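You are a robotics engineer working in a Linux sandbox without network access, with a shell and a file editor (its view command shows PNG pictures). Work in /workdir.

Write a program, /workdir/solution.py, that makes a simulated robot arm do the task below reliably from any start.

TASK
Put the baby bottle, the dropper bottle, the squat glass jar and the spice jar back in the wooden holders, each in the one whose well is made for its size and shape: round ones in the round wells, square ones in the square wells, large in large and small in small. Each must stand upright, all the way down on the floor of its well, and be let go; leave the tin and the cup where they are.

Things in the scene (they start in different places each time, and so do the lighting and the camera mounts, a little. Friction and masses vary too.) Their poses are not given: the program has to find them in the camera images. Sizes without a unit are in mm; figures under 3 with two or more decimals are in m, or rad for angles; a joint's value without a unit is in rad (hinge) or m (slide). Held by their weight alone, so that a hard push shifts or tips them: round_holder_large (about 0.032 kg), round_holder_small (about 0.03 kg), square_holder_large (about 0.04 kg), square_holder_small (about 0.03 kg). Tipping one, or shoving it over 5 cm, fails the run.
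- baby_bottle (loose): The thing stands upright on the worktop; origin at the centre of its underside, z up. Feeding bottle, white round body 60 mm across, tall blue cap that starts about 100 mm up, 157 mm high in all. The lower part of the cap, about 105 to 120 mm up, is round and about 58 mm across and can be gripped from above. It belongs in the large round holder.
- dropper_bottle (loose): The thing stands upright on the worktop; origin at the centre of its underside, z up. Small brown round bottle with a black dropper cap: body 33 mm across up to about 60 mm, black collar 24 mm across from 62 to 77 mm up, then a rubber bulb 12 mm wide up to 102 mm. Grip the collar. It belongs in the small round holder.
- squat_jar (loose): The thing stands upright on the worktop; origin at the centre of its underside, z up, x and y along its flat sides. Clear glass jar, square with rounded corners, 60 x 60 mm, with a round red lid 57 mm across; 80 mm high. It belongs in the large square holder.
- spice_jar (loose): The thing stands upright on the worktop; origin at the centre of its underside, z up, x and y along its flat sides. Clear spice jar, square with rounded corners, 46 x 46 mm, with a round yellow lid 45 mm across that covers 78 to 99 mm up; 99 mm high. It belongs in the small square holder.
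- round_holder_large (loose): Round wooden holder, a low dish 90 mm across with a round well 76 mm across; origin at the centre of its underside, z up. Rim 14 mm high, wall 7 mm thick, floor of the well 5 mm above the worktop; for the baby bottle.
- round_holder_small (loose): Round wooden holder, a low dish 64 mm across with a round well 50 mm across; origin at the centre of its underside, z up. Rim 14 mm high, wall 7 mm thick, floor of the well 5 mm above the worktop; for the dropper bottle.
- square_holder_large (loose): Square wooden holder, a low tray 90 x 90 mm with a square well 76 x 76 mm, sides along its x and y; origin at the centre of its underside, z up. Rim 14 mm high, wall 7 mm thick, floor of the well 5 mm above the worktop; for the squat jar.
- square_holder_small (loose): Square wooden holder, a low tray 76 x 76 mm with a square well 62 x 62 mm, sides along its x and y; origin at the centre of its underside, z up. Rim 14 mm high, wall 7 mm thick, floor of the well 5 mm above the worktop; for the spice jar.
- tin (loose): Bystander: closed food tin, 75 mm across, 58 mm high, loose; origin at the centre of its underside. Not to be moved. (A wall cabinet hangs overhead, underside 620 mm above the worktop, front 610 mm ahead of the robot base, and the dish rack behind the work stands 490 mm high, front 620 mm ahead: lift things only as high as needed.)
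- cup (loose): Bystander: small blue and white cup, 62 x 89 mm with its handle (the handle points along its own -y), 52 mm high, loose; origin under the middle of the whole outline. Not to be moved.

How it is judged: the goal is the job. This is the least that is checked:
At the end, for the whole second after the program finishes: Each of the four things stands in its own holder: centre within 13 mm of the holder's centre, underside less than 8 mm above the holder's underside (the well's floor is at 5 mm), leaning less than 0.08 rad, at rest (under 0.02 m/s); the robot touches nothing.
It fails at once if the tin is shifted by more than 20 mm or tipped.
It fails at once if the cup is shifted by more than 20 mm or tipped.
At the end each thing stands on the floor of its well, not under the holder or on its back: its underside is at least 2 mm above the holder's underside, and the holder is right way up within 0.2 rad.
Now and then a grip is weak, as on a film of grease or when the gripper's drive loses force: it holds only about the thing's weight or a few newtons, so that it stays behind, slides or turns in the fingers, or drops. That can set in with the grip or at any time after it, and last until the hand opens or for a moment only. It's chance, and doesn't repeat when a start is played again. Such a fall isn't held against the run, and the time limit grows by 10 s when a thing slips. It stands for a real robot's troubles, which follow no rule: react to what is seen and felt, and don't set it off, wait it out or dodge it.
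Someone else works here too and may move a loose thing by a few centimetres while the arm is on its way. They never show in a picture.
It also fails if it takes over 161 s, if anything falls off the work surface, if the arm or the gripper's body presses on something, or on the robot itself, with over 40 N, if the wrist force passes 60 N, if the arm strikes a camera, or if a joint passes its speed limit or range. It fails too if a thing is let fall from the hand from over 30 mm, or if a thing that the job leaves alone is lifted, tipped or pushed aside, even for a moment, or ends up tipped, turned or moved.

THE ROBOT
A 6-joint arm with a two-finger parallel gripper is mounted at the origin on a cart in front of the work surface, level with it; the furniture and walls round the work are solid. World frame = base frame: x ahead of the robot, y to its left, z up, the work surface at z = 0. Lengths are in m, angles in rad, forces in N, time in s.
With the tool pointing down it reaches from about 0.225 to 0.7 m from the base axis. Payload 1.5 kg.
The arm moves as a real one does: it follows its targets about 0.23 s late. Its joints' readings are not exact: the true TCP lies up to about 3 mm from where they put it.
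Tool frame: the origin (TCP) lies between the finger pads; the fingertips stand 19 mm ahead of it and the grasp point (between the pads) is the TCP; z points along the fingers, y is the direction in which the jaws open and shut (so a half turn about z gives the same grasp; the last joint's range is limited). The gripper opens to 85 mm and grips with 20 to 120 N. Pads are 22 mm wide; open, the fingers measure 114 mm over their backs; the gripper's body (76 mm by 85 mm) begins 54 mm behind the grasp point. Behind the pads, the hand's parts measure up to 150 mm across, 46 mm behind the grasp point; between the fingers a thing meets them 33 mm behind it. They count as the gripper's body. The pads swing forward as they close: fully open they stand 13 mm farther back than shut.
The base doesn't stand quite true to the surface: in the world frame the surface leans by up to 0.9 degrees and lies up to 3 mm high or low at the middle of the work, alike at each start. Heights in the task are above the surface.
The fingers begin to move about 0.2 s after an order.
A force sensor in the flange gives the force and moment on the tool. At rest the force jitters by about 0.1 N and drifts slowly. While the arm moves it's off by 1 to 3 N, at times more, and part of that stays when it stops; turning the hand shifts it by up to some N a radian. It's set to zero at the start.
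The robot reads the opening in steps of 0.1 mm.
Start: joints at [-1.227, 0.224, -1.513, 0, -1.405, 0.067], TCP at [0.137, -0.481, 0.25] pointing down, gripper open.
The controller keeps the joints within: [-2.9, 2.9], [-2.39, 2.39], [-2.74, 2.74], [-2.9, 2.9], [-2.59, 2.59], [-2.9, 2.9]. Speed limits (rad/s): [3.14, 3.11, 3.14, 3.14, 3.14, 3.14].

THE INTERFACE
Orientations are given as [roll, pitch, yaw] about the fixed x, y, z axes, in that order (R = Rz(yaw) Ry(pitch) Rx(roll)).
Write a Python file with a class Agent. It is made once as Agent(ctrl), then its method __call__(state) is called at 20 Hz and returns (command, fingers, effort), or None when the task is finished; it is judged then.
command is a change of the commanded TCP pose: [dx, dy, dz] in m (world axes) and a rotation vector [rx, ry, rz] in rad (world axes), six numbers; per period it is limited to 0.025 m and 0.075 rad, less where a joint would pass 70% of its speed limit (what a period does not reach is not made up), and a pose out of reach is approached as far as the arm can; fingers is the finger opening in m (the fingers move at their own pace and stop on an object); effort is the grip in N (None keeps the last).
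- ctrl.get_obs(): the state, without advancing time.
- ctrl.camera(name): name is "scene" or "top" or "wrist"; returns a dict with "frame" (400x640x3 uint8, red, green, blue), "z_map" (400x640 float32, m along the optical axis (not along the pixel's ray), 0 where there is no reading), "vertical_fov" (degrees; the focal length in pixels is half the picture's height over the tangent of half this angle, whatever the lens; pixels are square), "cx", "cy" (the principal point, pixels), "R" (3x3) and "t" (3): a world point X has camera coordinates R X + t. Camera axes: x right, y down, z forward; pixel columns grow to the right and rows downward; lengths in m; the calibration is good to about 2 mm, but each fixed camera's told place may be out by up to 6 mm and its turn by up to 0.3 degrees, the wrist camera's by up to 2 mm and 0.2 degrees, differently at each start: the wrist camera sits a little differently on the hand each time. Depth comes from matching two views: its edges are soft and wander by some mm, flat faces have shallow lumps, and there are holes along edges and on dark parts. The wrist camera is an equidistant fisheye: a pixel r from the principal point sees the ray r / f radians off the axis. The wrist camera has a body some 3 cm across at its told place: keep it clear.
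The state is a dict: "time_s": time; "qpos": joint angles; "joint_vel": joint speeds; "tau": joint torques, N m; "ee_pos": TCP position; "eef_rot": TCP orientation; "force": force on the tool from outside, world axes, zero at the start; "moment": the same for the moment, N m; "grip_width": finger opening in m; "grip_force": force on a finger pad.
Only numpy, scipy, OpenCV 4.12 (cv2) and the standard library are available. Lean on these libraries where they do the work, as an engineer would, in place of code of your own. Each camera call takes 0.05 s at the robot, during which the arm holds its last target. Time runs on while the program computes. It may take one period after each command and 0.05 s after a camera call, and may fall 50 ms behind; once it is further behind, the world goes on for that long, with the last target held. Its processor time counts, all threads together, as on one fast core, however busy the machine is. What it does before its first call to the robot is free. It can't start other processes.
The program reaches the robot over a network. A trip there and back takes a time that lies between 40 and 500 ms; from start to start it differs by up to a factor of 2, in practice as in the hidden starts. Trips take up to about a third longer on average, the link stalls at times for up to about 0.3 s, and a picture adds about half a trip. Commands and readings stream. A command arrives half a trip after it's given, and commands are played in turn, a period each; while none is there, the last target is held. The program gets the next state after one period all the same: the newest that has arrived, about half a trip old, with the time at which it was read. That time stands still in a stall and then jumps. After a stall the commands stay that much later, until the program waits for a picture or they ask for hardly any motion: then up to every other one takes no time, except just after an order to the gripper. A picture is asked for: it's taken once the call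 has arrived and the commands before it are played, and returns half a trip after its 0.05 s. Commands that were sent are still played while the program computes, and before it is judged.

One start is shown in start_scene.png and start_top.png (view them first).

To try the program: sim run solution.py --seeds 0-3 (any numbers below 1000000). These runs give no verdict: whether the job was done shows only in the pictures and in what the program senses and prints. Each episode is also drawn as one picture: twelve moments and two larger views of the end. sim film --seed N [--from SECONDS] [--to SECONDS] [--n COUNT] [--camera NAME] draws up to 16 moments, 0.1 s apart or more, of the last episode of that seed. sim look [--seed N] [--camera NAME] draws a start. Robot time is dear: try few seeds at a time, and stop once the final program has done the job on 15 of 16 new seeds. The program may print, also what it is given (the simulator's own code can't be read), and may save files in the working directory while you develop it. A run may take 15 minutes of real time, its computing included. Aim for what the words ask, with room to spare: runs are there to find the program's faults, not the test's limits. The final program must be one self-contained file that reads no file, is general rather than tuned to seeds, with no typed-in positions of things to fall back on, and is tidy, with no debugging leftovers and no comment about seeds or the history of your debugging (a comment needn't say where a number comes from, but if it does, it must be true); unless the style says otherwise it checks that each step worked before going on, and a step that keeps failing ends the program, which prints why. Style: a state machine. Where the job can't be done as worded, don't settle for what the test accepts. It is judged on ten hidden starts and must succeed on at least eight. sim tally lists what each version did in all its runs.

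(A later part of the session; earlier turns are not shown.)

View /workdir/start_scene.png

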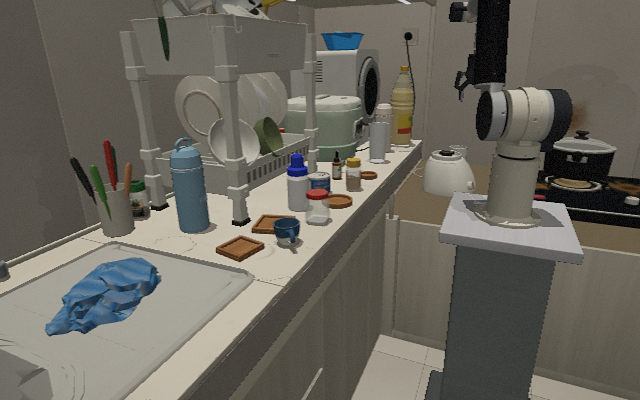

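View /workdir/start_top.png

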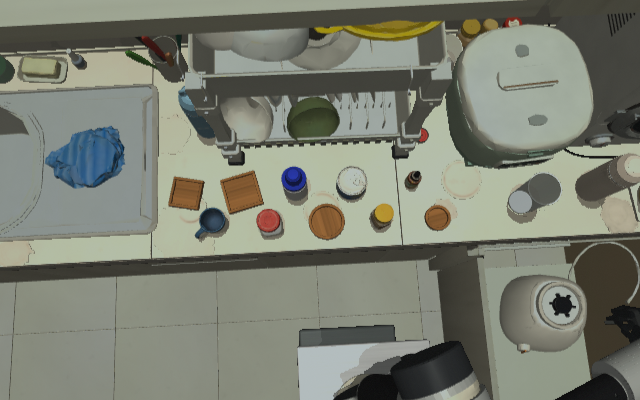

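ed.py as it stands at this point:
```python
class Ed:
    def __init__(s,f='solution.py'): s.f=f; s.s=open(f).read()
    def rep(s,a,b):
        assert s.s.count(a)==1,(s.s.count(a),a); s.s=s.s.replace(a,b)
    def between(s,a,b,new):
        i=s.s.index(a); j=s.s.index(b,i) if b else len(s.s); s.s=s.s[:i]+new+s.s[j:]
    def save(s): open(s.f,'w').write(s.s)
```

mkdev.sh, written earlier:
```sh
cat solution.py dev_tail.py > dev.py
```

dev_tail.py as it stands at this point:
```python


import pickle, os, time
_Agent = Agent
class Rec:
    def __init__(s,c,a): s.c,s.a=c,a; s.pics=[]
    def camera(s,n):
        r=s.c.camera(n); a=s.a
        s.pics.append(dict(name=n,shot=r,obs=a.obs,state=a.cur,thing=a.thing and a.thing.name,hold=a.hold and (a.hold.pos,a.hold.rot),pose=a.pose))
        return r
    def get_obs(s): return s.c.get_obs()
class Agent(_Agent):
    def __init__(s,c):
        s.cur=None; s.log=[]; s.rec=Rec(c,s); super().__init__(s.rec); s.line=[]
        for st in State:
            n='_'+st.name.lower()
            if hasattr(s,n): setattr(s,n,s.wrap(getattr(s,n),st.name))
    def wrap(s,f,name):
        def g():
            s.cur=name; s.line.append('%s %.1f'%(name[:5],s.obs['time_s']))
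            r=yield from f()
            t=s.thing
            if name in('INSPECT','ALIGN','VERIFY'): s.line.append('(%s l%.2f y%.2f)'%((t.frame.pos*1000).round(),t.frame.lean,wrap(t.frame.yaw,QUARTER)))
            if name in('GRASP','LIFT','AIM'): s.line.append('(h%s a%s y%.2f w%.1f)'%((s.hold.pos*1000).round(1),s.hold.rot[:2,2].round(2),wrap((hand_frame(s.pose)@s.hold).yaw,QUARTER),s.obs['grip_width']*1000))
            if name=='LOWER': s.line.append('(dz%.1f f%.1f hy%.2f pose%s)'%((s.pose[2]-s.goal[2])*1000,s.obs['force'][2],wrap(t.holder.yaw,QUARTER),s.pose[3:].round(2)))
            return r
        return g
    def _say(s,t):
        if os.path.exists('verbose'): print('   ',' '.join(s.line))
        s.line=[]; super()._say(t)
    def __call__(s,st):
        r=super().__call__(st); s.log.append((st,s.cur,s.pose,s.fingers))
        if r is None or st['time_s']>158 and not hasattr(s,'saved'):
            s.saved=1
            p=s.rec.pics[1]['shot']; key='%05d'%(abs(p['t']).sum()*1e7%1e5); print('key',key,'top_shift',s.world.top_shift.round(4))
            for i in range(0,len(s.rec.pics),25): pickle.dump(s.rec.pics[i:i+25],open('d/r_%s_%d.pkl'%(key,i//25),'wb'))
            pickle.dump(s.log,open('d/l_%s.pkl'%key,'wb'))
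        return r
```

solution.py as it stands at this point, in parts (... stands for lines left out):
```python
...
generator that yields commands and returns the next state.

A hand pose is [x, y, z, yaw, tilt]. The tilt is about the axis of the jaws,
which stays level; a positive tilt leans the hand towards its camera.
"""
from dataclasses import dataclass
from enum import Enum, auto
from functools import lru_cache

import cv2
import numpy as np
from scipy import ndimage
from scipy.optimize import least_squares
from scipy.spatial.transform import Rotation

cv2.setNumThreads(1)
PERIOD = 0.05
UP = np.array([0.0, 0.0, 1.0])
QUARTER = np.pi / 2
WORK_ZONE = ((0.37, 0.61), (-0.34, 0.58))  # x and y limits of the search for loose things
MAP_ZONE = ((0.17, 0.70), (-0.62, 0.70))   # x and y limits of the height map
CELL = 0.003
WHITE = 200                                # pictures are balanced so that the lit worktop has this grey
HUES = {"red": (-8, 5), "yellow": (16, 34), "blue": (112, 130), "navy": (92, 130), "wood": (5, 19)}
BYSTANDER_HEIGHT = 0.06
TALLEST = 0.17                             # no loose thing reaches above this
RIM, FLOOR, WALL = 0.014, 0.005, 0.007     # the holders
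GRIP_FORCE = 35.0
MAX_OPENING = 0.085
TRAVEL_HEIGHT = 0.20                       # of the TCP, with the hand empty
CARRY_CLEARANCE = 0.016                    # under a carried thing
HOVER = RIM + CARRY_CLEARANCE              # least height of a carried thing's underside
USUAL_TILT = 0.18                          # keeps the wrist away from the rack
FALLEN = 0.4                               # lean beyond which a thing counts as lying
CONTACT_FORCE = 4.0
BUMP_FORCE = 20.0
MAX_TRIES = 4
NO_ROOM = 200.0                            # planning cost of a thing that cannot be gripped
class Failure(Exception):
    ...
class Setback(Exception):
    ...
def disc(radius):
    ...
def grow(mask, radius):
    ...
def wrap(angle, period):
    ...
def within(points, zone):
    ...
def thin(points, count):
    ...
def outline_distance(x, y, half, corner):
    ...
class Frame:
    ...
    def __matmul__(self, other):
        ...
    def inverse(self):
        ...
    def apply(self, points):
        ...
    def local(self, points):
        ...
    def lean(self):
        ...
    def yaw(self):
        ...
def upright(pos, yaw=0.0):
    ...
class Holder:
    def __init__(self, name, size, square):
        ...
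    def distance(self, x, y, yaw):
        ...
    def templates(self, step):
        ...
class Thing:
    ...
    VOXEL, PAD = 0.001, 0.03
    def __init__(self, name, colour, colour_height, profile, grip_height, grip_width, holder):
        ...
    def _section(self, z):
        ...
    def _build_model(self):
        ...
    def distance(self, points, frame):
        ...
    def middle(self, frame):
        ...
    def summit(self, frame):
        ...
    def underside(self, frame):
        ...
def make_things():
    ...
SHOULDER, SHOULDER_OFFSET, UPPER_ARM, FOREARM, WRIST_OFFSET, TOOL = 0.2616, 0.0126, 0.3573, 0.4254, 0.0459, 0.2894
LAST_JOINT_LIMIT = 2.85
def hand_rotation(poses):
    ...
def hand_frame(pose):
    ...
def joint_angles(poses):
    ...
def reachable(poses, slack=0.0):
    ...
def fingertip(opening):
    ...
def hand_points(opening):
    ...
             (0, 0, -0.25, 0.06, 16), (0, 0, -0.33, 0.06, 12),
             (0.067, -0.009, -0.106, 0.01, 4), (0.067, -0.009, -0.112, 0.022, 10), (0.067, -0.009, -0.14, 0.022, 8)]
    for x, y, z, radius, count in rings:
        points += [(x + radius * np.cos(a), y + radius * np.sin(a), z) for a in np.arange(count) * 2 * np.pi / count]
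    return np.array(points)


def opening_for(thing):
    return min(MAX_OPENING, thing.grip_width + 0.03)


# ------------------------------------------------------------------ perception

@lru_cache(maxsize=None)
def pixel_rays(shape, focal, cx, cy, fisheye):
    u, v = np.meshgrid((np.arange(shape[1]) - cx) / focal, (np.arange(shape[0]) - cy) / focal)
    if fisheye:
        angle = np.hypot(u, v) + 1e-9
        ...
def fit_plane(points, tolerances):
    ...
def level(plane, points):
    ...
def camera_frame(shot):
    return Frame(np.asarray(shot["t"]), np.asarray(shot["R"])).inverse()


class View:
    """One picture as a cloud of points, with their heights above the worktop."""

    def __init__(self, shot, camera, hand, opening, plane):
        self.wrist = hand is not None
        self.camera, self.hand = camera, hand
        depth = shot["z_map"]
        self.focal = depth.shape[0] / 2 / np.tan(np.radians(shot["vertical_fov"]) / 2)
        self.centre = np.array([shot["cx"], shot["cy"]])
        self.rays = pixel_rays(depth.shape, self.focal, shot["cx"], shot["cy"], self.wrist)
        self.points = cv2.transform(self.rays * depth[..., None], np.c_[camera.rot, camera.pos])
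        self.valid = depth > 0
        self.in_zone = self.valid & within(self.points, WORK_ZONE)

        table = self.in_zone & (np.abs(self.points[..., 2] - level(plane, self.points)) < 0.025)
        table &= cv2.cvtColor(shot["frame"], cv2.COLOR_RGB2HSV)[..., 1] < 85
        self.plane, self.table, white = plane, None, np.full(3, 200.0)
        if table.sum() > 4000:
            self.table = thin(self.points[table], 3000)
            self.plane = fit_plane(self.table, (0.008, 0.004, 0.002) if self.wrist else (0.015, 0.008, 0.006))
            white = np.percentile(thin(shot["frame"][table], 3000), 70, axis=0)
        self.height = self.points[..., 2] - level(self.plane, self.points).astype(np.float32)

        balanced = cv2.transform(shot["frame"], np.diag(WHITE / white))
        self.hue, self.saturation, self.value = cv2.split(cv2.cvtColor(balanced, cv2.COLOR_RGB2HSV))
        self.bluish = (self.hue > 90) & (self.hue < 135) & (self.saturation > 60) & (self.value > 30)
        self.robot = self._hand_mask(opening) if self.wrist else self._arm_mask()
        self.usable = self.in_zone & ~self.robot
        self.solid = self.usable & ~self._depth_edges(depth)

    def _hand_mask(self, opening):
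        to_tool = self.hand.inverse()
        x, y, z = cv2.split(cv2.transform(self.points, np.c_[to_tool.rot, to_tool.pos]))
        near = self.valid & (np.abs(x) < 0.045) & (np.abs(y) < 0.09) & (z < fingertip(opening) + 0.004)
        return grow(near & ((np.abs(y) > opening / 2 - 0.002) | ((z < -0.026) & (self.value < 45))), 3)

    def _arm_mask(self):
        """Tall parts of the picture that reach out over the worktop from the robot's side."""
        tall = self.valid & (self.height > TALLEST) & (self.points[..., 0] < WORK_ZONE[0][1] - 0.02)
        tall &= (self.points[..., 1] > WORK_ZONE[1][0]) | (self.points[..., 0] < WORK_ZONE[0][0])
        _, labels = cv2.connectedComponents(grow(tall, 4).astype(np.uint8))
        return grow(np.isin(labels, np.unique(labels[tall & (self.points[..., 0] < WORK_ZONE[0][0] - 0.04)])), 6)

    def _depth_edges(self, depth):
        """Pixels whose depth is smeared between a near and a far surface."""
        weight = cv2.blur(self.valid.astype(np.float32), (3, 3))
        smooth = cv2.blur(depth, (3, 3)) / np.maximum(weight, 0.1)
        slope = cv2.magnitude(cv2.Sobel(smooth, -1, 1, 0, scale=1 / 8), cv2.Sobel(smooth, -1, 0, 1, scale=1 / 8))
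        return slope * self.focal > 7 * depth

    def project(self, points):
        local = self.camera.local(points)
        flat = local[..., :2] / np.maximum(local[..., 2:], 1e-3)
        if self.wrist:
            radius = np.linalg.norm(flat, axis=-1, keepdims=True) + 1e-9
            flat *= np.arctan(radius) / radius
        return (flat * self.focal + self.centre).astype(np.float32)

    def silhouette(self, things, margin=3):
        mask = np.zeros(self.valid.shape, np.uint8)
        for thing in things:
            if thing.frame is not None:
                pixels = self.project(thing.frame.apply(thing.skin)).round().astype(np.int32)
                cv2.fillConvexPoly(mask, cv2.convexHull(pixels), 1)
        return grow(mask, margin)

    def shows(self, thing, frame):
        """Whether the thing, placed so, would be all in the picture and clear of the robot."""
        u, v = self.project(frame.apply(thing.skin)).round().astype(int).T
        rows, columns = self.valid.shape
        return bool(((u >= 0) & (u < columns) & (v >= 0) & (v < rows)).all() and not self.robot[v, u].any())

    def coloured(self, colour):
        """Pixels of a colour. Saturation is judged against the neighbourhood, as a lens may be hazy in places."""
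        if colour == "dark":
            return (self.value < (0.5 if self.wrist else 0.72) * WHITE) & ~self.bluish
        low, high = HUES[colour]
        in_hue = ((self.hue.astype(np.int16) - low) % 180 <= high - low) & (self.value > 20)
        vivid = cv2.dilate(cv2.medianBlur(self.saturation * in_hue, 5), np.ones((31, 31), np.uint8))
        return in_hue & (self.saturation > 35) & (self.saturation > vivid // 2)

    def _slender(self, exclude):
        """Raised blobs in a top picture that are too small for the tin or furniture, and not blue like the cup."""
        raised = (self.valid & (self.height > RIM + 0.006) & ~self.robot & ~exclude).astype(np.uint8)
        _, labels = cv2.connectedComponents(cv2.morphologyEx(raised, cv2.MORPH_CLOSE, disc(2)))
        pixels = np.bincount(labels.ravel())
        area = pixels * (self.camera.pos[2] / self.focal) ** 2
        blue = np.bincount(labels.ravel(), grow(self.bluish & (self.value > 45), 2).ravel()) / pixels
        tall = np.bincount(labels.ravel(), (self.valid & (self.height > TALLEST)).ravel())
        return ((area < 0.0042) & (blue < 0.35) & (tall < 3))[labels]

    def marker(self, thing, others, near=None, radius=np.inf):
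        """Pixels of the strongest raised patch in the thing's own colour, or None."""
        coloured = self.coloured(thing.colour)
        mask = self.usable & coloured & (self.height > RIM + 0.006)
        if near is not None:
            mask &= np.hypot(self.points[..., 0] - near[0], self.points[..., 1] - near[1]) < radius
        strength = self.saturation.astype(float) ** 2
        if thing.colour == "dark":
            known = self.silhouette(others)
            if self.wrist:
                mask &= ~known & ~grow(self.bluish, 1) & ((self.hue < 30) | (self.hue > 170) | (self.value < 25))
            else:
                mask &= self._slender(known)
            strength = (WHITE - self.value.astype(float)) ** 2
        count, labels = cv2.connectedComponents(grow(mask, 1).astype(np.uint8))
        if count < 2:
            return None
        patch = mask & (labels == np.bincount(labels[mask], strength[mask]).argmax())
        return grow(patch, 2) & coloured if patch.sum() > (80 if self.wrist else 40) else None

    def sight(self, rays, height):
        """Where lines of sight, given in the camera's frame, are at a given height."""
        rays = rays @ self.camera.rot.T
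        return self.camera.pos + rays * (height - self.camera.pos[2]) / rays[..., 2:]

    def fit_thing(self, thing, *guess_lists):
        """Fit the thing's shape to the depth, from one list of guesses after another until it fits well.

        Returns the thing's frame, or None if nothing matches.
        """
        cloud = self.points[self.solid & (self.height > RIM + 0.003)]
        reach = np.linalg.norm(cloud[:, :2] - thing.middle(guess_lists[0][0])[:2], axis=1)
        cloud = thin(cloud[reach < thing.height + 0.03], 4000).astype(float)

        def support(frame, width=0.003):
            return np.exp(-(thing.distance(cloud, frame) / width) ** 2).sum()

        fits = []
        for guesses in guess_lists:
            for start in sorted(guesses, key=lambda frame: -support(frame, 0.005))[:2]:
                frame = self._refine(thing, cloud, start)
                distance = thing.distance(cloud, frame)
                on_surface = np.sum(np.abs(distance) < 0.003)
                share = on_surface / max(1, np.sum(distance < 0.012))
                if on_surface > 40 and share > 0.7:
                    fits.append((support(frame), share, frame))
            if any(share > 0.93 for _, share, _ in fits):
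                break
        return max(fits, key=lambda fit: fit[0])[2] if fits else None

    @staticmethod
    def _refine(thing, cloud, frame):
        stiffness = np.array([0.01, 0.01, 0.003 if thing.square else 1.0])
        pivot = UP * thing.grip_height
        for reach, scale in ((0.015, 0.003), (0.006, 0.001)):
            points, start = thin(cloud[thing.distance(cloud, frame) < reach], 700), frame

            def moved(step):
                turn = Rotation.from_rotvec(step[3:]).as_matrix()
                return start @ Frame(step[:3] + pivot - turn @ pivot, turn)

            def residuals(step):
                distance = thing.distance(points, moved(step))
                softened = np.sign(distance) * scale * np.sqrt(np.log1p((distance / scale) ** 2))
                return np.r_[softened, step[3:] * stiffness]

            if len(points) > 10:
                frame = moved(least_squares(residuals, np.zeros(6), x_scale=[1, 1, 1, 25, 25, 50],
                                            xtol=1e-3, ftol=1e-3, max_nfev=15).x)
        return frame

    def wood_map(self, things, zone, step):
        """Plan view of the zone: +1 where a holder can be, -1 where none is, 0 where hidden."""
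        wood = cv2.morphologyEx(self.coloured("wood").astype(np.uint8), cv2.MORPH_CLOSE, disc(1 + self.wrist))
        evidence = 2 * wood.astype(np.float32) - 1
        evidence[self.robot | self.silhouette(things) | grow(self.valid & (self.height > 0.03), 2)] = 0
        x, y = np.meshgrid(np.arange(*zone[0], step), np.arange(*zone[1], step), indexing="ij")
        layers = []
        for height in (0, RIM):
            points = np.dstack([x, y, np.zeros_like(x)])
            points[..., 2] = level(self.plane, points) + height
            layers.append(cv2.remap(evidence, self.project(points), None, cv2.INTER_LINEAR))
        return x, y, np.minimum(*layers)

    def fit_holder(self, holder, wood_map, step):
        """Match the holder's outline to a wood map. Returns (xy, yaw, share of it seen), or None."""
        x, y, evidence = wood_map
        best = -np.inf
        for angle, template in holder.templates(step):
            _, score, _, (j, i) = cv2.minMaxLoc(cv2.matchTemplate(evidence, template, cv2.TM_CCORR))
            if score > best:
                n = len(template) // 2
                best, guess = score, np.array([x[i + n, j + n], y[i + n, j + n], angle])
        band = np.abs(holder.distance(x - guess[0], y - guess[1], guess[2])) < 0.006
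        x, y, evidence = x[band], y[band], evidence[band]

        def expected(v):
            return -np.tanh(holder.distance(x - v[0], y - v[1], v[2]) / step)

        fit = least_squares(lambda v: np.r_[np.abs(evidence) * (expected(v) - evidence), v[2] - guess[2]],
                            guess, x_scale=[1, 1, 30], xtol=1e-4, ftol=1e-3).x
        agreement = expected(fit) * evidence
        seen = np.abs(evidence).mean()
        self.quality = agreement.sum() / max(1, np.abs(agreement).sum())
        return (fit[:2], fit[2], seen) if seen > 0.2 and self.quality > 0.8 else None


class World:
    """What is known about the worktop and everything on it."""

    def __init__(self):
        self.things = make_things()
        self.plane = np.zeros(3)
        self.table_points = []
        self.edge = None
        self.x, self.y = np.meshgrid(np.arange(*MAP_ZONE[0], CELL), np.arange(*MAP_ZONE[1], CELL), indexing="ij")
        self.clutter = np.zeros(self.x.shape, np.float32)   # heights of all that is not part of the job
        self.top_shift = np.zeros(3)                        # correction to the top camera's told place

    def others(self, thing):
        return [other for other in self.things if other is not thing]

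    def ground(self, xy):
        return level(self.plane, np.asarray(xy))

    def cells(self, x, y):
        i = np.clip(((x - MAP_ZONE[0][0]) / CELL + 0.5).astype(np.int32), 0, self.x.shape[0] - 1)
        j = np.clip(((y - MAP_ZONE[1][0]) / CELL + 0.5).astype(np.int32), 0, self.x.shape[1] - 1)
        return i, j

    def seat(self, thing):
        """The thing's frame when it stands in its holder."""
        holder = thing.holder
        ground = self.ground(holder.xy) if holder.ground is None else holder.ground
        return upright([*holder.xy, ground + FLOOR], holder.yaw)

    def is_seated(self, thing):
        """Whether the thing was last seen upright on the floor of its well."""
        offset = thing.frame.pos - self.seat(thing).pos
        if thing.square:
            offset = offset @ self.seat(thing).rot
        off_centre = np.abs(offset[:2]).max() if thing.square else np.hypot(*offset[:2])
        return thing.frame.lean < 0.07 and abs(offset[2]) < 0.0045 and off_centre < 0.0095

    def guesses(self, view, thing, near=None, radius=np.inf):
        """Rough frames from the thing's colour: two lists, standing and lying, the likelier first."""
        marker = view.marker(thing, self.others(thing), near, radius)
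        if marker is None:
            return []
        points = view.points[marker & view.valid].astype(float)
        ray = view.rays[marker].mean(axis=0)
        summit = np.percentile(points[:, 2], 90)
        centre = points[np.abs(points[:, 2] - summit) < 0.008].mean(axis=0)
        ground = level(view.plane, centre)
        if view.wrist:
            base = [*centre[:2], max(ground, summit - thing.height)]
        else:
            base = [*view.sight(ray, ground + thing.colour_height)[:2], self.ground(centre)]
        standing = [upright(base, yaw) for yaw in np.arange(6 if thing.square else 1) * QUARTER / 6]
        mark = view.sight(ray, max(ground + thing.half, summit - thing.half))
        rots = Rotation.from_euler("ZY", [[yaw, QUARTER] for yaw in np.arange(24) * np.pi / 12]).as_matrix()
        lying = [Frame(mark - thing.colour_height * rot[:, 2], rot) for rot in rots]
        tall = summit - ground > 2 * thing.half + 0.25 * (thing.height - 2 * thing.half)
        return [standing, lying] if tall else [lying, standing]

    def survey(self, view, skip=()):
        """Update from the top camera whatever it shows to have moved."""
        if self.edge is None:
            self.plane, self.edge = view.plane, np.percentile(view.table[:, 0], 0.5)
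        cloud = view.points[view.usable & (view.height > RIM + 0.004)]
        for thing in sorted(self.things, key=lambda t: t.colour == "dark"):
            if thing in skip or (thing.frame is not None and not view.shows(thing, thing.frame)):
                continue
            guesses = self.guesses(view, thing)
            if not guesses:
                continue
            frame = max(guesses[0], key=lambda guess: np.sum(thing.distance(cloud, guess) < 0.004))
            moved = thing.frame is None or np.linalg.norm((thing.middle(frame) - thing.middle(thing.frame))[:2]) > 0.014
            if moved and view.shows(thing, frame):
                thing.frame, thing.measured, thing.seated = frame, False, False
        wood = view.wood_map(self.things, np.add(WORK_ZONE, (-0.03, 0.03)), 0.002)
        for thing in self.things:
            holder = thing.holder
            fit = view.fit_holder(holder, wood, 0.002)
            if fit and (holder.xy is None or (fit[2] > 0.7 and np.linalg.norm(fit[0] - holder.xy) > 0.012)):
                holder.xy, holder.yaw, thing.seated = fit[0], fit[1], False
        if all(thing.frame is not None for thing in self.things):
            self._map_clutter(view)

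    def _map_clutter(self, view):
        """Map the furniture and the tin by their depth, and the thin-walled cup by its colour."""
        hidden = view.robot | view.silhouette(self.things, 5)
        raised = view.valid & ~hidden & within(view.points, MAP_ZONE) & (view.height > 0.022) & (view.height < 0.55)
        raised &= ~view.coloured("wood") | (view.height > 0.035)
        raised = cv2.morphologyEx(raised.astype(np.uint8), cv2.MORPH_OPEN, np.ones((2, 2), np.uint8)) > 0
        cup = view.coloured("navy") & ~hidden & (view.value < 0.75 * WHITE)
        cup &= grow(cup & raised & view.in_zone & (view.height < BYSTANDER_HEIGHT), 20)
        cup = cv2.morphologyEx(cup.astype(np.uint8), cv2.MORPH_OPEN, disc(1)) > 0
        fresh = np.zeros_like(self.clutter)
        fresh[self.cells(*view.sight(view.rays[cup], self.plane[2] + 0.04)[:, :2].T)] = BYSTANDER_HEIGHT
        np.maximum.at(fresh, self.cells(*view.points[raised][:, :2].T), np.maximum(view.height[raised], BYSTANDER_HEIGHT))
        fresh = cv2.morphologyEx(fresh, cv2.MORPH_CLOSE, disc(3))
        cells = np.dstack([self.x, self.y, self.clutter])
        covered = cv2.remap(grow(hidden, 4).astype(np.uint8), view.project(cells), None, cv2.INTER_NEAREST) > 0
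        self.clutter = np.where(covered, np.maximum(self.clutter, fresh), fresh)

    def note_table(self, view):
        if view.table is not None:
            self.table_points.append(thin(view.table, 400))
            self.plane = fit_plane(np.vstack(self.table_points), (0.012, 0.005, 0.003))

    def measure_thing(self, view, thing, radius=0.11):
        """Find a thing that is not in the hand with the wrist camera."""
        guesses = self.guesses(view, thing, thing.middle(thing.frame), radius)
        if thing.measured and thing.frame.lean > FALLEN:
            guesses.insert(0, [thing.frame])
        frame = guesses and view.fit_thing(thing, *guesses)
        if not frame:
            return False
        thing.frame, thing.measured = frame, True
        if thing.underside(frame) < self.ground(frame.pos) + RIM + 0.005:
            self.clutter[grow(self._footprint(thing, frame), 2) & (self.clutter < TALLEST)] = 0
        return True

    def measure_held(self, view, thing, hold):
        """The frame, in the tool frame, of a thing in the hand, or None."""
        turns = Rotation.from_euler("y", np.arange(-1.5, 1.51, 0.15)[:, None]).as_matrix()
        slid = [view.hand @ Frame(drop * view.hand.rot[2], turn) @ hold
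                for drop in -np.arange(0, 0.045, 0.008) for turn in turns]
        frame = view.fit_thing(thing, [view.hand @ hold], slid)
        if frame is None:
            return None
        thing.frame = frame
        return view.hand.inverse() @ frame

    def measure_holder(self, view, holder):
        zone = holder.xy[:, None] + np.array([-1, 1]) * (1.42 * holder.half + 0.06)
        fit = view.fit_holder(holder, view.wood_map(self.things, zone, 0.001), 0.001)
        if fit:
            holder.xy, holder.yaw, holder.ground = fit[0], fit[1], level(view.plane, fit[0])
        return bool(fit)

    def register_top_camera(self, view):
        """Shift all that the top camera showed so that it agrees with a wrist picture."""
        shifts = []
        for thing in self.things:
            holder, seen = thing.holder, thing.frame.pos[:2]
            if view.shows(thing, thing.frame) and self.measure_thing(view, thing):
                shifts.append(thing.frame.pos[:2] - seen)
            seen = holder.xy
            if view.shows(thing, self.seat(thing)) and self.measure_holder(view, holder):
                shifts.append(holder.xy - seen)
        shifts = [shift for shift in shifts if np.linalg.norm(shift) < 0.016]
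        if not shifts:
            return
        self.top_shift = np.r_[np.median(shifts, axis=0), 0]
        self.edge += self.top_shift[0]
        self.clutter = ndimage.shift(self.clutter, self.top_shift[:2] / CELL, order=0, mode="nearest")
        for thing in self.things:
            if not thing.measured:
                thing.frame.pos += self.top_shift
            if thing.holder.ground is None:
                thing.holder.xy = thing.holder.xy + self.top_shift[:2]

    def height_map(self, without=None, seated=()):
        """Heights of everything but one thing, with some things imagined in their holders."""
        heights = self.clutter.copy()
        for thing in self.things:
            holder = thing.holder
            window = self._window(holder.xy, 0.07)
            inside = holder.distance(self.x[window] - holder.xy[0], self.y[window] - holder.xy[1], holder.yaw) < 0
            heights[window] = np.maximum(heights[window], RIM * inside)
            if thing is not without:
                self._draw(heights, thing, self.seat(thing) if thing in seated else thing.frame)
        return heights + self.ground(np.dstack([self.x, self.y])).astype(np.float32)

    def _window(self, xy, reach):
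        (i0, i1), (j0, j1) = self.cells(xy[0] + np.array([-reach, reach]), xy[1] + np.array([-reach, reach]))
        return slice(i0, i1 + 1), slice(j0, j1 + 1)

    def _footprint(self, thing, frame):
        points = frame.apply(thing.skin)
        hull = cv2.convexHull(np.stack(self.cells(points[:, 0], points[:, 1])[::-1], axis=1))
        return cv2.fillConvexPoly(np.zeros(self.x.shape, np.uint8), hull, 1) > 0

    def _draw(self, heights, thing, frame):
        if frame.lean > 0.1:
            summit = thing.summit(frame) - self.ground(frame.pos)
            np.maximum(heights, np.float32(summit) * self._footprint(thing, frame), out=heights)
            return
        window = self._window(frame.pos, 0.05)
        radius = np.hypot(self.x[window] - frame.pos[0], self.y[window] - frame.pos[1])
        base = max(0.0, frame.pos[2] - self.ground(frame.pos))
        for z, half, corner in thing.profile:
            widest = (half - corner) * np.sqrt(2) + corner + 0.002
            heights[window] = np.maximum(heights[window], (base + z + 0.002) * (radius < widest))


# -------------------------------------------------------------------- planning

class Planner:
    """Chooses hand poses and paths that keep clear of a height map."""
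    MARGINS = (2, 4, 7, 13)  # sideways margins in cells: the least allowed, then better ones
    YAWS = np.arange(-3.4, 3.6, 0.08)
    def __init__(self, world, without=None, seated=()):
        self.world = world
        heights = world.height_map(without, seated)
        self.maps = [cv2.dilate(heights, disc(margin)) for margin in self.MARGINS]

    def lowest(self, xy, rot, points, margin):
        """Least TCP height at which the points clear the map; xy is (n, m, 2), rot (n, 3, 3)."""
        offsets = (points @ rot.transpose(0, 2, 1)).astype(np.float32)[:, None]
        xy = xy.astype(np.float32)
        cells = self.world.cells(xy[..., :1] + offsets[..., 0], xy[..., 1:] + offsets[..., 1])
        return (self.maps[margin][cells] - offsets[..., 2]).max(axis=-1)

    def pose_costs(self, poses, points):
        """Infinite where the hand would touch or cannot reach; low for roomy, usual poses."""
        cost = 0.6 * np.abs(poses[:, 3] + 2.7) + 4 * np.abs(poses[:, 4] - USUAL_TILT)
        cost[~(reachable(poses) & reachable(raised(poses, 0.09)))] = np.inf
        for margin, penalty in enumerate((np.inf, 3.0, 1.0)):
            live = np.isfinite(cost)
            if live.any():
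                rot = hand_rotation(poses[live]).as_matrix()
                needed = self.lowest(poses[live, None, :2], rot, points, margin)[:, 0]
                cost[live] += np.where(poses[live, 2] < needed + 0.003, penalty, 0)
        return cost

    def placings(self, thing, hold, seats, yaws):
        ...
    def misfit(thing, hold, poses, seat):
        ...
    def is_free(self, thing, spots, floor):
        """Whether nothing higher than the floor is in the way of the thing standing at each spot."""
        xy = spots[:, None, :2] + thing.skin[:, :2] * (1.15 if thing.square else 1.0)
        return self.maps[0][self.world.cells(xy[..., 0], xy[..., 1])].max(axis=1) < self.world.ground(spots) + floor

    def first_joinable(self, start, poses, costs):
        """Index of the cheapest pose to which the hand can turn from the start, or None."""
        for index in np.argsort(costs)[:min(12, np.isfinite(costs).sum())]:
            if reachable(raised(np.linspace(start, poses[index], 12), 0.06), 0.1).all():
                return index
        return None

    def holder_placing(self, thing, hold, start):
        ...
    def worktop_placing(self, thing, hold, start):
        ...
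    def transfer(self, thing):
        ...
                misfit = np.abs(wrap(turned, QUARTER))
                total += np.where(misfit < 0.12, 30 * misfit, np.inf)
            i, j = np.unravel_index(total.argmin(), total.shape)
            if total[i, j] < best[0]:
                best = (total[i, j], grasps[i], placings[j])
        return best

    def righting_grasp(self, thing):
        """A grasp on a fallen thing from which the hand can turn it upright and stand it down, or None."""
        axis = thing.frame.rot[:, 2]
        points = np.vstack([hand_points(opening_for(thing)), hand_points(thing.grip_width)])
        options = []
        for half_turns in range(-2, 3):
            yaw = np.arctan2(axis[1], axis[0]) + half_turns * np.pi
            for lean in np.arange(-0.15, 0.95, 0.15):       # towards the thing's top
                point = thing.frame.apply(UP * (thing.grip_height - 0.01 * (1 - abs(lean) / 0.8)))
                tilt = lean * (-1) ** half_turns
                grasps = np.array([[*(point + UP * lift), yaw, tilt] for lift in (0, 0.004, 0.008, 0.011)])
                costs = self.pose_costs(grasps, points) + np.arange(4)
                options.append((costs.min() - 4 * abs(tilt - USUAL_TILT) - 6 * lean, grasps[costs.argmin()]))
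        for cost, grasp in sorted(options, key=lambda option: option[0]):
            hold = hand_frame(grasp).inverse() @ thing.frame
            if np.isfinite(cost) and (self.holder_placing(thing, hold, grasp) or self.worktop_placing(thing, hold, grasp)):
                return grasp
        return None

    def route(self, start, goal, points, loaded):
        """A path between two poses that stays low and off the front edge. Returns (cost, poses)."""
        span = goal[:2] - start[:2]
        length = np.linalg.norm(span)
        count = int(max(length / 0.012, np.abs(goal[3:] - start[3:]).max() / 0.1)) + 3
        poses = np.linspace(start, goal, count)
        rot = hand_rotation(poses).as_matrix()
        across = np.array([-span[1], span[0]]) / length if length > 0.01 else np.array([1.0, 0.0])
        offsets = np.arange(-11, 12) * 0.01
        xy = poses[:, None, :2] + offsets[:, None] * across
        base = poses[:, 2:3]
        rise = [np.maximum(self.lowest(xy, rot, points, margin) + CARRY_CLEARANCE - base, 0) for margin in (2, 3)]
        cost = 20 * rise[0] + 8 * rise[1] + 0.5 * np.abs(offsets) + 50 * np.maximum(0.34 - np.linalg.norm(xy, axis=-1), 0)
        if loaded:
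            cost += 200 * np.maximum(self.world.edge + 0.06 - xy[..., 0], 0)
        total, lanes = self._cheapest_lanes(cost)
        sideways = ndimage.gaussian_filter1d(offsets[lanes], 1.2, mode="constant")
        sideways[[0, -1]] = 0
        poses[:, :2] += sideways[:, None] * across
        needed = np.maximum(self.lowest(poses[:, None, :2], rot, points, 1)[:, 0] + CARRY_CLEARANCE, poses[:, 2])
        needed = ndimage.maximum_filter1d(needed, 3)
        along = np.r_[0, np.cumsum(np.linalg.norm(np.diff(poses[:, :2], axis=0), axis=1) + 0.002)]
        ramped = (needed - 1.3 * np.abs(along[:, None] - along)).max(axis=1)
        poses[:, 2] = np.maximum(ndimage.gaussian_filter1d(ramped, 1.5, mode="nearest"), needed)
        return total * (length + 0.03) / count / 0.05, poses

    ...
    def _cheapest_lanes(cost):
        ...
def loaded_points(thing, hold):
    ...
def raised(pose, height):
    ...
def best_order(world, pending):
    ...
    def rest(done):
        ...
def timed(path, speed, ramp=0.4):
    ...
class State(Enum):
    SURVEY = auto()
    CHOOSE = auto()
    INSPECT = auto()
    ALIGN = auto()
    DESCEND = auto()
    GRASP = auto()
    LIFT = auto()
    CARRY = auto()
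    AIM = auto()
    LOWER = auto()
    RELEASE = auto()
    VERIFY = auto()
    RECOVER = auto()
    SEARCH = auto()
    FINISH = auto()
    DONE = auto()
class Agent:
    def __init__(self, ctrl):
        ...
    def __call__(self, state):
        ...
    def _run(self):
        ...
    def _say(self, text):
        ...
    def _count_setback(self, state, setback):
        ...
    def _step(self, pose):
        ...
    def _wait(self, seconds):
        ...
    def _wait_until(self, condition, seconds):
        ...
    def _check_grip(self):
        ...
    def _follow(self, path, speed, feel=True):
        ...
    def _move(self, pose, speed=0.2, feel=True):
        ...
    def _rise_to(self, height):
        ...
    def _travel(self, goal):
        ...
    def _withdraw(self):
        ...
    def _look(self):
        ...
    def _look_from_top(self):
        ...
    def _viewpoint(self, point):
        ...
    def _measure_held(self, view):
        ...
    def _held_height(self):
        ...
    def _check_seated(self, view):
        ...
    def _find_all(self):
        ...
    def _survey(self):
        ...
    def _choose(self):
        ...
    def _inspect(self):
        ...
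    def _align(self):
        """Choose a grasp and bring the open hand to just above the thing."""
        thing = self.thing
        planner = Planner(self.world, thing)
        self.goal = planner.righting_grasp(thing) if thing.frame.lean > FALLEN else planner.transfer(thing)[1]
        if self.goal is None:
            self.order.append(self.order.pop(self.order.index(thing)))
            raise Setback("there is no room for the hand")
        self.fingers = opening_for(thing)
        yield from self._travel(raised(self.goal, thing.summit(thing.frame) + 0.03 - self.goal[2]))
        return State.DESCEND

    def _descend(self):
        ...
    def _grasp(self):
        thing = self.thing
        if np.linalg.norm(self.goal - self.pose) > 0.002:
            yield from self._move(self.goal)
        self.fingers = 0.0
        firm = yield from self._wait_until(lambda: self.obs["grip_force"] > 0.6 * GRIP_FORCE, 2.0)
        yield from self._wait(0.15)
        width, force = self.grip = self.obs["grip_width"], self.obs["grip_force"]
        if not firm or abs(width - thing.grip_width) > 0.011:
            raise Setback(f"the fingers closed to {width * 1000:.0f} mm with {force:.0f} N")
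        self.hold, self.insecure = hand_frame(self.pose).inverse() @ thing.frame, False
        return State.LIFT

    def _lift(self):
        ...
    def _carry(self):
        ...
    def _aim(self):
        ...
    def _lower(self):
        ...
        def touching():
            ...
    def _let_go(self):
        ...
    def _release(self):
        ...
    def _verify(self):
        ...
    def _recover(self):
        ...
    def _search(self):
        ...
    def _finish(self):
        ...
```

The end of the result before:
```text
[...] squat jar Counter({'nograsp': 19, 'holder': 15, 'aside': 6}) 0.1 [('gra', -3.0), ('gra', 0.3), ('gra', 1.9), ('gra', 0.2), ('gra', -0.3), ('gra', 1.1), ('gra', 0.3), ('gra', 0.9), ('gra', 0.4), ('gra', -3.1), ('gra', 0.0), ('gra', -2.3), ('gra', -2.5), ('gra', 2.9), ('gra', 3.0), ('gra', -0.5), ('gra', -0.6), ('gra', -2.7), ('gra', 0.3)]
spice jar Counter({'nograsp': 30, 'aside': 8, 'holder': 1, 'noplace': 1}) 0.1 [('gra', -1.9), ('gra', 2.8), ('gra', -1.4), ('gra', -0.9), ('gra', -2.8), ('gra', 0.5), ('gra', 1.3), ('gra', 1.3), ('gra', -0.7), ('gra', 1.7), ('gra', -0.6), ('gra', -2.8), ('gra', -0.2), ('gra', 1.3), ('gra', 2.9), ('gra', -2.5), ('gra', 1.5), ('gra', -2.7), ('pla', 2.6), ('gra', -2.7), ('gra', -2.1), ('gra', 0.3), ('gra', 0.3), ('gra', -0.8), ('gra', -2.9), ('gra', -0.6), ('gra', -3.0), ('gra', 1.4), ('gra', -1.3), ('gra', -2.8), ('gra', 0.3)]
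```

```bash
cd /workdir; python3 - <<'E'
from ed import Ed
e=Ed()
e.between('def opening_for','# ------------------------------------------------------------------ perception','''def opening_for(thing, fallen=False):
    return 2 * thing.half + 0.012 if fallen else min(MAX_OPENING, thing.grip_width + 0.03)


''')
e.rep('MARGINS = (2, 4, 7, 13)  # sideways margins in cells: the least allowed, then better ones','MARGINS = (1, 2, 4, 7, 13)  # sideways margins in cells')
e.between('    def pose_costs','            live =','''    def pose_costs(self, poses, points, tight=False):
        """Infinite where the hand would touch or cannot reach; low for roomy, usual poses."""
        cost = 0.6 * np.abs(poses[:, 3] + 2.7) + 4 * np.abs(poses[:, 4] - USUAL_TILT)
        cost[~(reachable(poses) & reachable(raised(poses, 0.09)))] = np.inf
        for margin, penalty in {1: np.inf, 2: 4.0, 4: 2.0}.items() if tight else {2: np.inf, 4: 3.0, 7: 1.0}.items():
''')
e.rep('self.maps = [cv2.dilate(heights, disc(margin)) for margin in self.MARGINS]','self.maps = {margin: cv2.dilate(heights, disc(margin)) for margin in self.MARGINS}')
e.rep('self.maps[0][','self.maps[2][')
e.rep('for margin in (2, 3)]','for margin in (7, 13)]')
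e.rep('rot, points, 1)[:, 0] + CARRY','rot, points, 4)[:, 0] + CARRY')
e.between('    def righting_grasp','    def route','''    def righting_grasp(self, thing):
        """A grasp on a fallen thing from which the hand can turn it upright and stand it down, or None."""
        axis = thing.frame.rot[:, 2]
        heading = np.arctan2(axis[1], axis[0])
        grasps, costs = [], []
        for half_turns, lean, back, lift in product(range(-2, 3), np.arange(-0.3, 0.95, 0.15),
                                                    (0, 0.012, 0.024, 0.036), (0, 0.004, 0.008, 0.011)):
            along = thing.grip_height - 0.01 * (1 - abs(lean) / 0.8) - back     # the hand leans towards the top
            tilt = -lean if half_turns % 2 else lean
            grasps.append([*(thing.frame.apply(UP * along) + UP * lift), heading + half_turns * np.pi, tilt])
            costs.append(150 * back + 300 * lift - 6 * lean - 4 * abs(tilt - USUAL_TILT))
        grasps = np.array(grasps)
        points = np.vstack([hand_points(opening_for(thing, fallen=True)), hand_points(thing.grip_width)])
        costs = costs + self.pose_costs(grasps, points, tight=True)
        tried = set()
        for grasp in grasps[np.argsort(costs)[:np.isfinite(costs).sum()]]:
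            hold = hand_frame(grasp).inverse() @ thing.frame
            x, _, z = hold.apply(thing.skin).T
            if tuple(grasp[3:]) in tried or np.any((z < -0.046) & (np.abs(x) < 0.048)):
                continue
            tried.add(tuple(grasp[3:]))
            if self.holder_placing(thing, hold, grasp) or self.worktop_placing(thing, hold, grasp):
                return grasp
        return None

''')
e.rep('from functools import lru_cache\n','from functools import lru_cache\nfrom itertools import product\n')
e.rep('''        planner = Planner(self.world, thing)
        self.goal = planner.righting_grasp(thing) if thing.frame.lean > FALLEN else planner.transfer(thing)[1]
''','''        planner, fallen = Planner(self.world, thing), thing.frame.lean > FALLEN
        self.goal = planner.righting_grasp(thing) if fallen else planner.transfer(thing)[1]
''')
e.rep('''        self.fingers = opening_for(thing)
        yield from self._travel(raised(self.goal, thing.summit''','''        self.fingers = opening_for(thing, fallen)
        yield from self._travel(raised(self.goal, thing.summit''')
e.rep('abs(width - thing.grip_width) > 0.011:','not thing.grip_width - 0.008 < width < 2 * thing.half + 0.005:')
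e.rep('''            if reachable(raised(np.linspace(start, poses[index], 12), 0.06), 0.1).all():''','''            way = np.linspace(start, poses[index], 12)
            if reachable(np.vstack([raised(way, 0.04), raised(way, 0.14)]), 0.1).all():''')
e.save()
E
OMP_NUM_THREADS=1 python3 ly.py
```

```text
baby bottle Counter({'holder': 33, 'nograsp': 4, 'aside': 2, 'badpath': 1}) 0.1 [('gra', 0.0), ('gra', -0.3), ('dpa', 2.5), ('gra', 0.5), ('gra', 0.2)]
dropper bottle Counter({'nograsp': 16, 'holder': 15, 'aside': 5, 'noplace': 3, 'badpath': 1}) 0.1 [('gra', 0.4), ('pla', 1.8), ('dpa', -2.8), ('gra', 0.2), ('gra', -0.3), ('gra', -2.6), ('gra', -3.0), ('pla', -1.2), ('gra', 0.3), ('gra', -0.9), ('gra', 3.1), ('gra', 2.4), ('gra', 2.9), ('gra', -3.0), ('gra', 1.8), ('pla', 2.1), ('gra', -2.2), ('gra', 0.0), ('gra', -0.0), ('gra', -2.6)]
squat jar Counter({'holder': 17, 'nograsp': 10, 'aside': 7, 'noplace': 6}) 0.2 [('gra', -3.0), ('pla', 1.9), ('pla', 0.2), ('gra', -0.3), ('pla', 1.1), ('gra', 0.3), ('pla', 0.9), ('gra', 0.4), ('pla', 0.0), ('gra', -2.3), ('gra', -2.5), ('gra', 2.9), ('gra', -0.5), ('pla', -0.6), ('gra', -2.7), ('gra', 0.3)]
spice jar Counter({'aside': 15, 'nograsp': 13, 'holder': 7, 'noplace': 5}) 0.2 [('gra', -0.9), ('gra', -2.8), ('gra', 0.5), ('pla', 1.3), ('gra', -0.7), ('gra', -0.6), ('gra', -2.8), ('gra', -0.2), ('gra', 1.3), ('gra', 2.9), ('pla', 1.5), ('pla', -2.7), ('gra', -2.1), ('gra', 0.3), ('pla', 0.3), ('pla', -1.3), ('gra', -2.8), ('gra', 0.3)]
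```

```bash
cd /workdir; cat > tip_tail.py <<'E'


_Dev = Agent
class Agent(_Dev):
    tipped=None
    def _lift(s):
        r=yield from _Agent._lift(s)
        th,W=s.thing,s.world
        if s.tipped is None: s.tipped=[]; s.rng=np.random.default_rng(int(abs(s.pose[:2]).sum()*1e3))
        if th in s.tipped or len(s.tipped)>=2 or th.colour not in open('tipwhich').read(): return r
        pl=Planner(W,th);H=cv2.dilate(W.height_map(th)-W.ground(np.dstack([W.x,W.y])),disc(3));rng=s.rng
        for _ in range(3000):
            yaw=rng.uniform(-3.2,-.6);sg=rng.choice([-1,1]);tilt=s.pose[4]+sg*.85
            b=np.array([rng.uniform(.44,.56),rng.uniform(-.25,.44),0]);b[2]=W.ground(b)
            p=np.array([0,0,0,yaw,tilt]);f=hand_frame(p)@s.hold;p[:3]=b-f.pos;p[2]+=f.pos[2]-th.underside(f)+.003
            h=yaw+(sg<0)*np.pi;R=Rotation.from_euler('ZY',[h,QUARTER]).as_matrix();fr=Frame(b+R[:,2]*th.half*.7+UP*th.half,R)
            if fr.apply(th.skin)[:,0].min()<W.edge+.03 or H[W._footprint(th,fr)].max()>.003: continue
            if not np.isfinite(pl.pose_costs(p[None],hand_points(.085))[0]) or pl.first_joinable(s.pose,p[None],np.zeros(1)) is None: continue
            keep=th.frame;th.frame=fr;g=pl.righting_grasp(th);th.frame=keep
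            if g is not None: break
        else: return r
        s.tipped.append(th);s._say('TIP %s %s heading %.2f'%(th.name,b.round(3),h))
        yield from s._travel(raised(p,.03)); yield from s._move(p,.05); yield from s._wait(.4)
        th.frame=hand_frame(p)@s.hold; s.hold=None; s.fingers=.085; yield from s._wait(1.5)
        yield from s._rise_to(.2); th.measured=False
        raise Setback('tipped on purpose')
E
sed -i "s/name in('INSPECT','ALIGN','VERIFY')/name in('INSPECT','DESCEND','VERIFY')/; s/            if name=='LOWER'/            if name in('ALIGN','CARRY'): s.line.append('(%s %s)'%(s.goal.round(2),s.to_holder))\n&/" dev_tail.py
echo 'cat dev.py tip_tail.py > tip.py' >> mkdev.sh; sh mkdev.sh; echo blue red dark yellow > tipwhich; sim run tip.py --seeds 2,3,4
```

```text
seed 2: ran (76.44 s, 1.8 s of it while the program computed)
  peaks (forces smoothed over 0.04 s; joint_speed as a share of its limit): {'wrist_N': 22.27, 'joint_speed': 0.49}; upsets: ['baby_bottle was moved 19 mm at 3.8 s']
  printed:
        SURVE 0.0 CHOOS 0.6 INSPE 1.4 ([537. 133.   3.] l0.02 y0.08) ALIGN 4.4 ([ 0.54  0.13  0.1  -2.12  0.36] True) DESCE 5.9 ([538. 133.   3.] l0.01 y0.13) GRASP 7.8 (h[33.2  0.4 90.1] a[-0.34 -0.  ] y0.13 w44.1) LIFT 8.6
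    [ 10.0 s] TIP spice jar [0.532 0.103 0.003] heading 1.55
        
    [ 15.3 s] spice jar, LIFT: tipped on purpose
        RECOV 15.3 CHOOS 16.5 INSPE 16.6 ([521. 108.  24.] l1.56 y0.39) ALIGN 18.3 ([ 0.51  0.17  0.03 -1.44 -0.9 ] True) DESCE 20.6 ([524. 106.  22.] l1.55 y-0.16) GRASP 23.1 (h[33.7 -3.9 51.3] a[-0.61  0.04] y-0.16 w44.2) LIFT 24.2 (h[34.7 -5.5 52.6] a[-0.61  0.06] y-0.25 w44.2) CARRY 25.5 ([ 0.54  0.28  0.07 -1.69  0.65] True) AIM 27.2 (h[34.8 -5.2 52.6] a[-0.61  0.05] y-0.08 w44.2) LOWER 29.5 (dz-3.5 f10.9 hy-0.08 pose[-1.69  0.65]) RELEA 33.6 INSPE 35.1
    [ 39.6 s] the spice jar stands in the small square holder, 3.9 mm off centre
        ([543. 288.   9.] l0.01 y-0.11) CHOOS 39.6 INSPE 39.7 ([465.  63.   5.] l0.01 y-0.00) ALIGN 41.4 ([ 0.47  0.06  0.12 -2.6   0.18] True) DESCE 42.4 ([465.  63.   5.] l0.01 y-0.00) GRASP 45.8 (h[ 21.6  -0.4 111.6] a[-0.19  0.  ] y-0.00 w55.5) LIFT 46.5
    [ 47.9 s] TIP baby bottle [0.535 0.188 0.002] heading -2.26
        
    [ 53.3 s] baby bottle, LIFT: tipped on purpose
        RECOV 53.3 SEARC 54.6 CHOOS 57.1 INSPE 57.1 ([525. 164.  33.] l1.57 y-0.72) ALIGN 59.3 ([ 0.45  0.08  0.03 -2.26  0.75] True) DESCE 61.4 ([523. 162.  32.] l1.56 y-0.69) GRASP 65.0 (h[-82.3   0.5  78.2] a[ 0.73 -0.  ] y-0.69 w55.7) LIFT 65.6 (h[-81.3   0.4  80.2] a[ 0.72 -0.01] y-0.69 w55.7) CARRY 67.0 ([ 0.54  0.01  0.12 -1.24 -0.8 ] True) AIM 69.0
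    [ 69.6 s] baby bottle, AIM: the holder is not seen
        RECOV 69.6 CARRY 70.3 ([ 0.54  0.01  0.12 -1.16 -0.81] True) AIM 70.8
    [ 71.4 s] baby bottle, AIM: the holder is not seen
        RECOV 71.4 CARRY 72.2 ([ 0.54  0.01  0.12 -1.16 -0.81] True) AIM 72.6
    [ 73.2 s] baby bottle, AIM: the holder is not seen
        RECOV 73.2 CARRY 74.0 ([ 0.54  0.01  0.12 -1.16 -0.81] True) AIM 74.4
    [ 75.0 s] baby bottle, AIM: the holder is not seen
        
    [ 75.0 s] stopped in AIM: the baby bottle keeps failing: the holder is not seen
    key 10971 top_shift [-0.0011 -0.0015  0.    ]
seed 3: ran (34.09 s, 1.15 s of it while the program computed)
  peaks (forces smoothed over 0.04 s; joint_speed as a share of its limit): {'wrist_N': 6.38, 'joint_speed': 0.49}; upsets: ['baby_bottle was moved 25 mm at 3.2 s']
  printed:
        SURVE 0.0 CHOOS 0.4 INSPE 1.2 ([454.  58.   7.] l0.05 y-0.00) ALIGN 3.8 ([ 0.46  0.06  0.09 -2.28  0.18] True) DESCE 5.2 ([455.  59.   6.] l0.02 y-0.00) GRASP 7.2 (h[16.1  0.3 81.5] a[-0.2  0. ] y-0.00 w21.7) LIFT 7.9
    [  9.3 s] TIP dropper bottle [0.44  0.121 0.006] heading -1.25
        
    [ 14.9 s] dropper bottle, LIFT: tipped on purpose
        RECOV 14.9 CHOOS 16.4 INSPE 16.4 ([440. 115.  22.] l1.56 y0.29) ALIGN 18.7 ([ 0.46  0.04  0.03 -1.24  0.15] True) DESCE 20.9 ([441. 116.  21.] l1.56 y0.28) GRASP 22.9 (h[-72.7  -0.6  20.1] a[0.99 0.01] y0.28 w21.8) LIFT 23.5 (h[-73.4  -0.6  21.7] a[ 0.99 -0.  ] y0.31 w21.8) CARRY 24.9 ([ 0.45  0.22  0.08 -1.24 -1.4 ] True) AIM 26.6
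    [ 27.2 s] dropper bottle, AIM: the holder is not seen
        RECOV 27.2 CARRY 28.0 ([ 0.45  0.22  0.09 -1.08 -1.41] True) AIM 28.5
    [ 29.1 s] dropper bottle, AIM: the holder is not seen
        RECOV 29.1 CARRY 29.9 ([ 0.45  0.22  0.09 -1.08 -1.41] True) AIM 30.3
    [ 30.9 s] dropper bottle, AIM: the holder is not seen
        RECOV 30.9 CARRY 31.6 ([ 0.45  0.22  0.09 -1.08 -1.42] True) AIM 32.1
    [ 32.7 s] dropper bottle, AIM: the holder is not seen
        
    [ 32.7 s] stopped in AIM: the dropper bottle keeps failing: the holder is not seen
    key 22663 top_shift [0.0019 0.0009 0.    ]
seed 4: ran (41.44 s, 1.78 s of it while the program computed)
  peaks (forces smoothed over 0.04 s; joint_speed as a share of its limit): {'wrist_N': 15.3, 'joint_speed': 0.5}
  printed:
        SURVE 0.0 CHOOS 0.5 INSPE 1.1 ([ 546. -133.    5.] l0.00 y-0.05) ALIGN 3.6 ([ 0.55 -0.13  0.09 -2.84  0.18] True) DESCE 5.2 ([ 545. -133.    4.] l0.00 y-0.04) GRASP 7.2 (h[14.5  0.4 78.9] a[-0.18  0.  ] y-0.04 w55.2) LIFT 7.8
    [  9.2 s] TIP squat jar [ 0.549 -0.039  0.004] heading -1.83
        
    [ 15.9 s] squat jar, LIFT: tipped on purpose
        RECOV 15.9 SEARC 17.2 CHOOS 19.8 INSPE 19.8 ([499. -54.  33.] l1.56 y0.65) ALIGN 21.6 ([ 0.52 -0.11  0.03 -1.2   0.15] True) DESCE 24.3 ([500. -55.  31.] l1.55 y0.34) GRASP 27.7 (h[-59.1   0.9  10.2] a[ 0.99 -0.02] y0.34 w55.1) LIFT 28.2 (h[-59.5   0.4  10.8] a[ 0.99 -0.02] y0.37 w55.1) CARRY 29.6 ([ 0.46 -0.21  0.07  1.28 -1.41] True) AIM 33.8
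    [ 34.6 s] squat jar, AIM: the holder is not seen
        RECOV 34.6 CARRY 35.4 ([ 0.46 -0.21  0.07  1.28 -1.41] True) AIM 35.8
    [ 36.4 s] squat jar, AIM: the holder is not seen
        RECOV 36.4 CARRY 37.2 ([ 0.46 -0.21  0.07  1.28 -1.42] True) AIM 37.6
    [ 38.2 s] squat jar, AIM: the holder is not seen
        RECOV 38.2 CARRY 39.0 ([ 0.46 -0.21  0.07  1.28 -1.41] True) AIM 39.4
    [ 40.0 s] squat jar, AIM: the holder is not seen
        
    [ 40.0 s] stopped in AIM: the squat jar keeps failing: the holder is not seen
    key 01427 top_shift [ 0.0085 -0.0057  0.    ]
seed 2 drawn, picture: /workdir/pics/film_38_2.png
seed 3 drawn, picture: /workdir/pics/film_38_3.png
seed 4 drawn, picture: /workdir/pics/film_38_4.png
3 run
```

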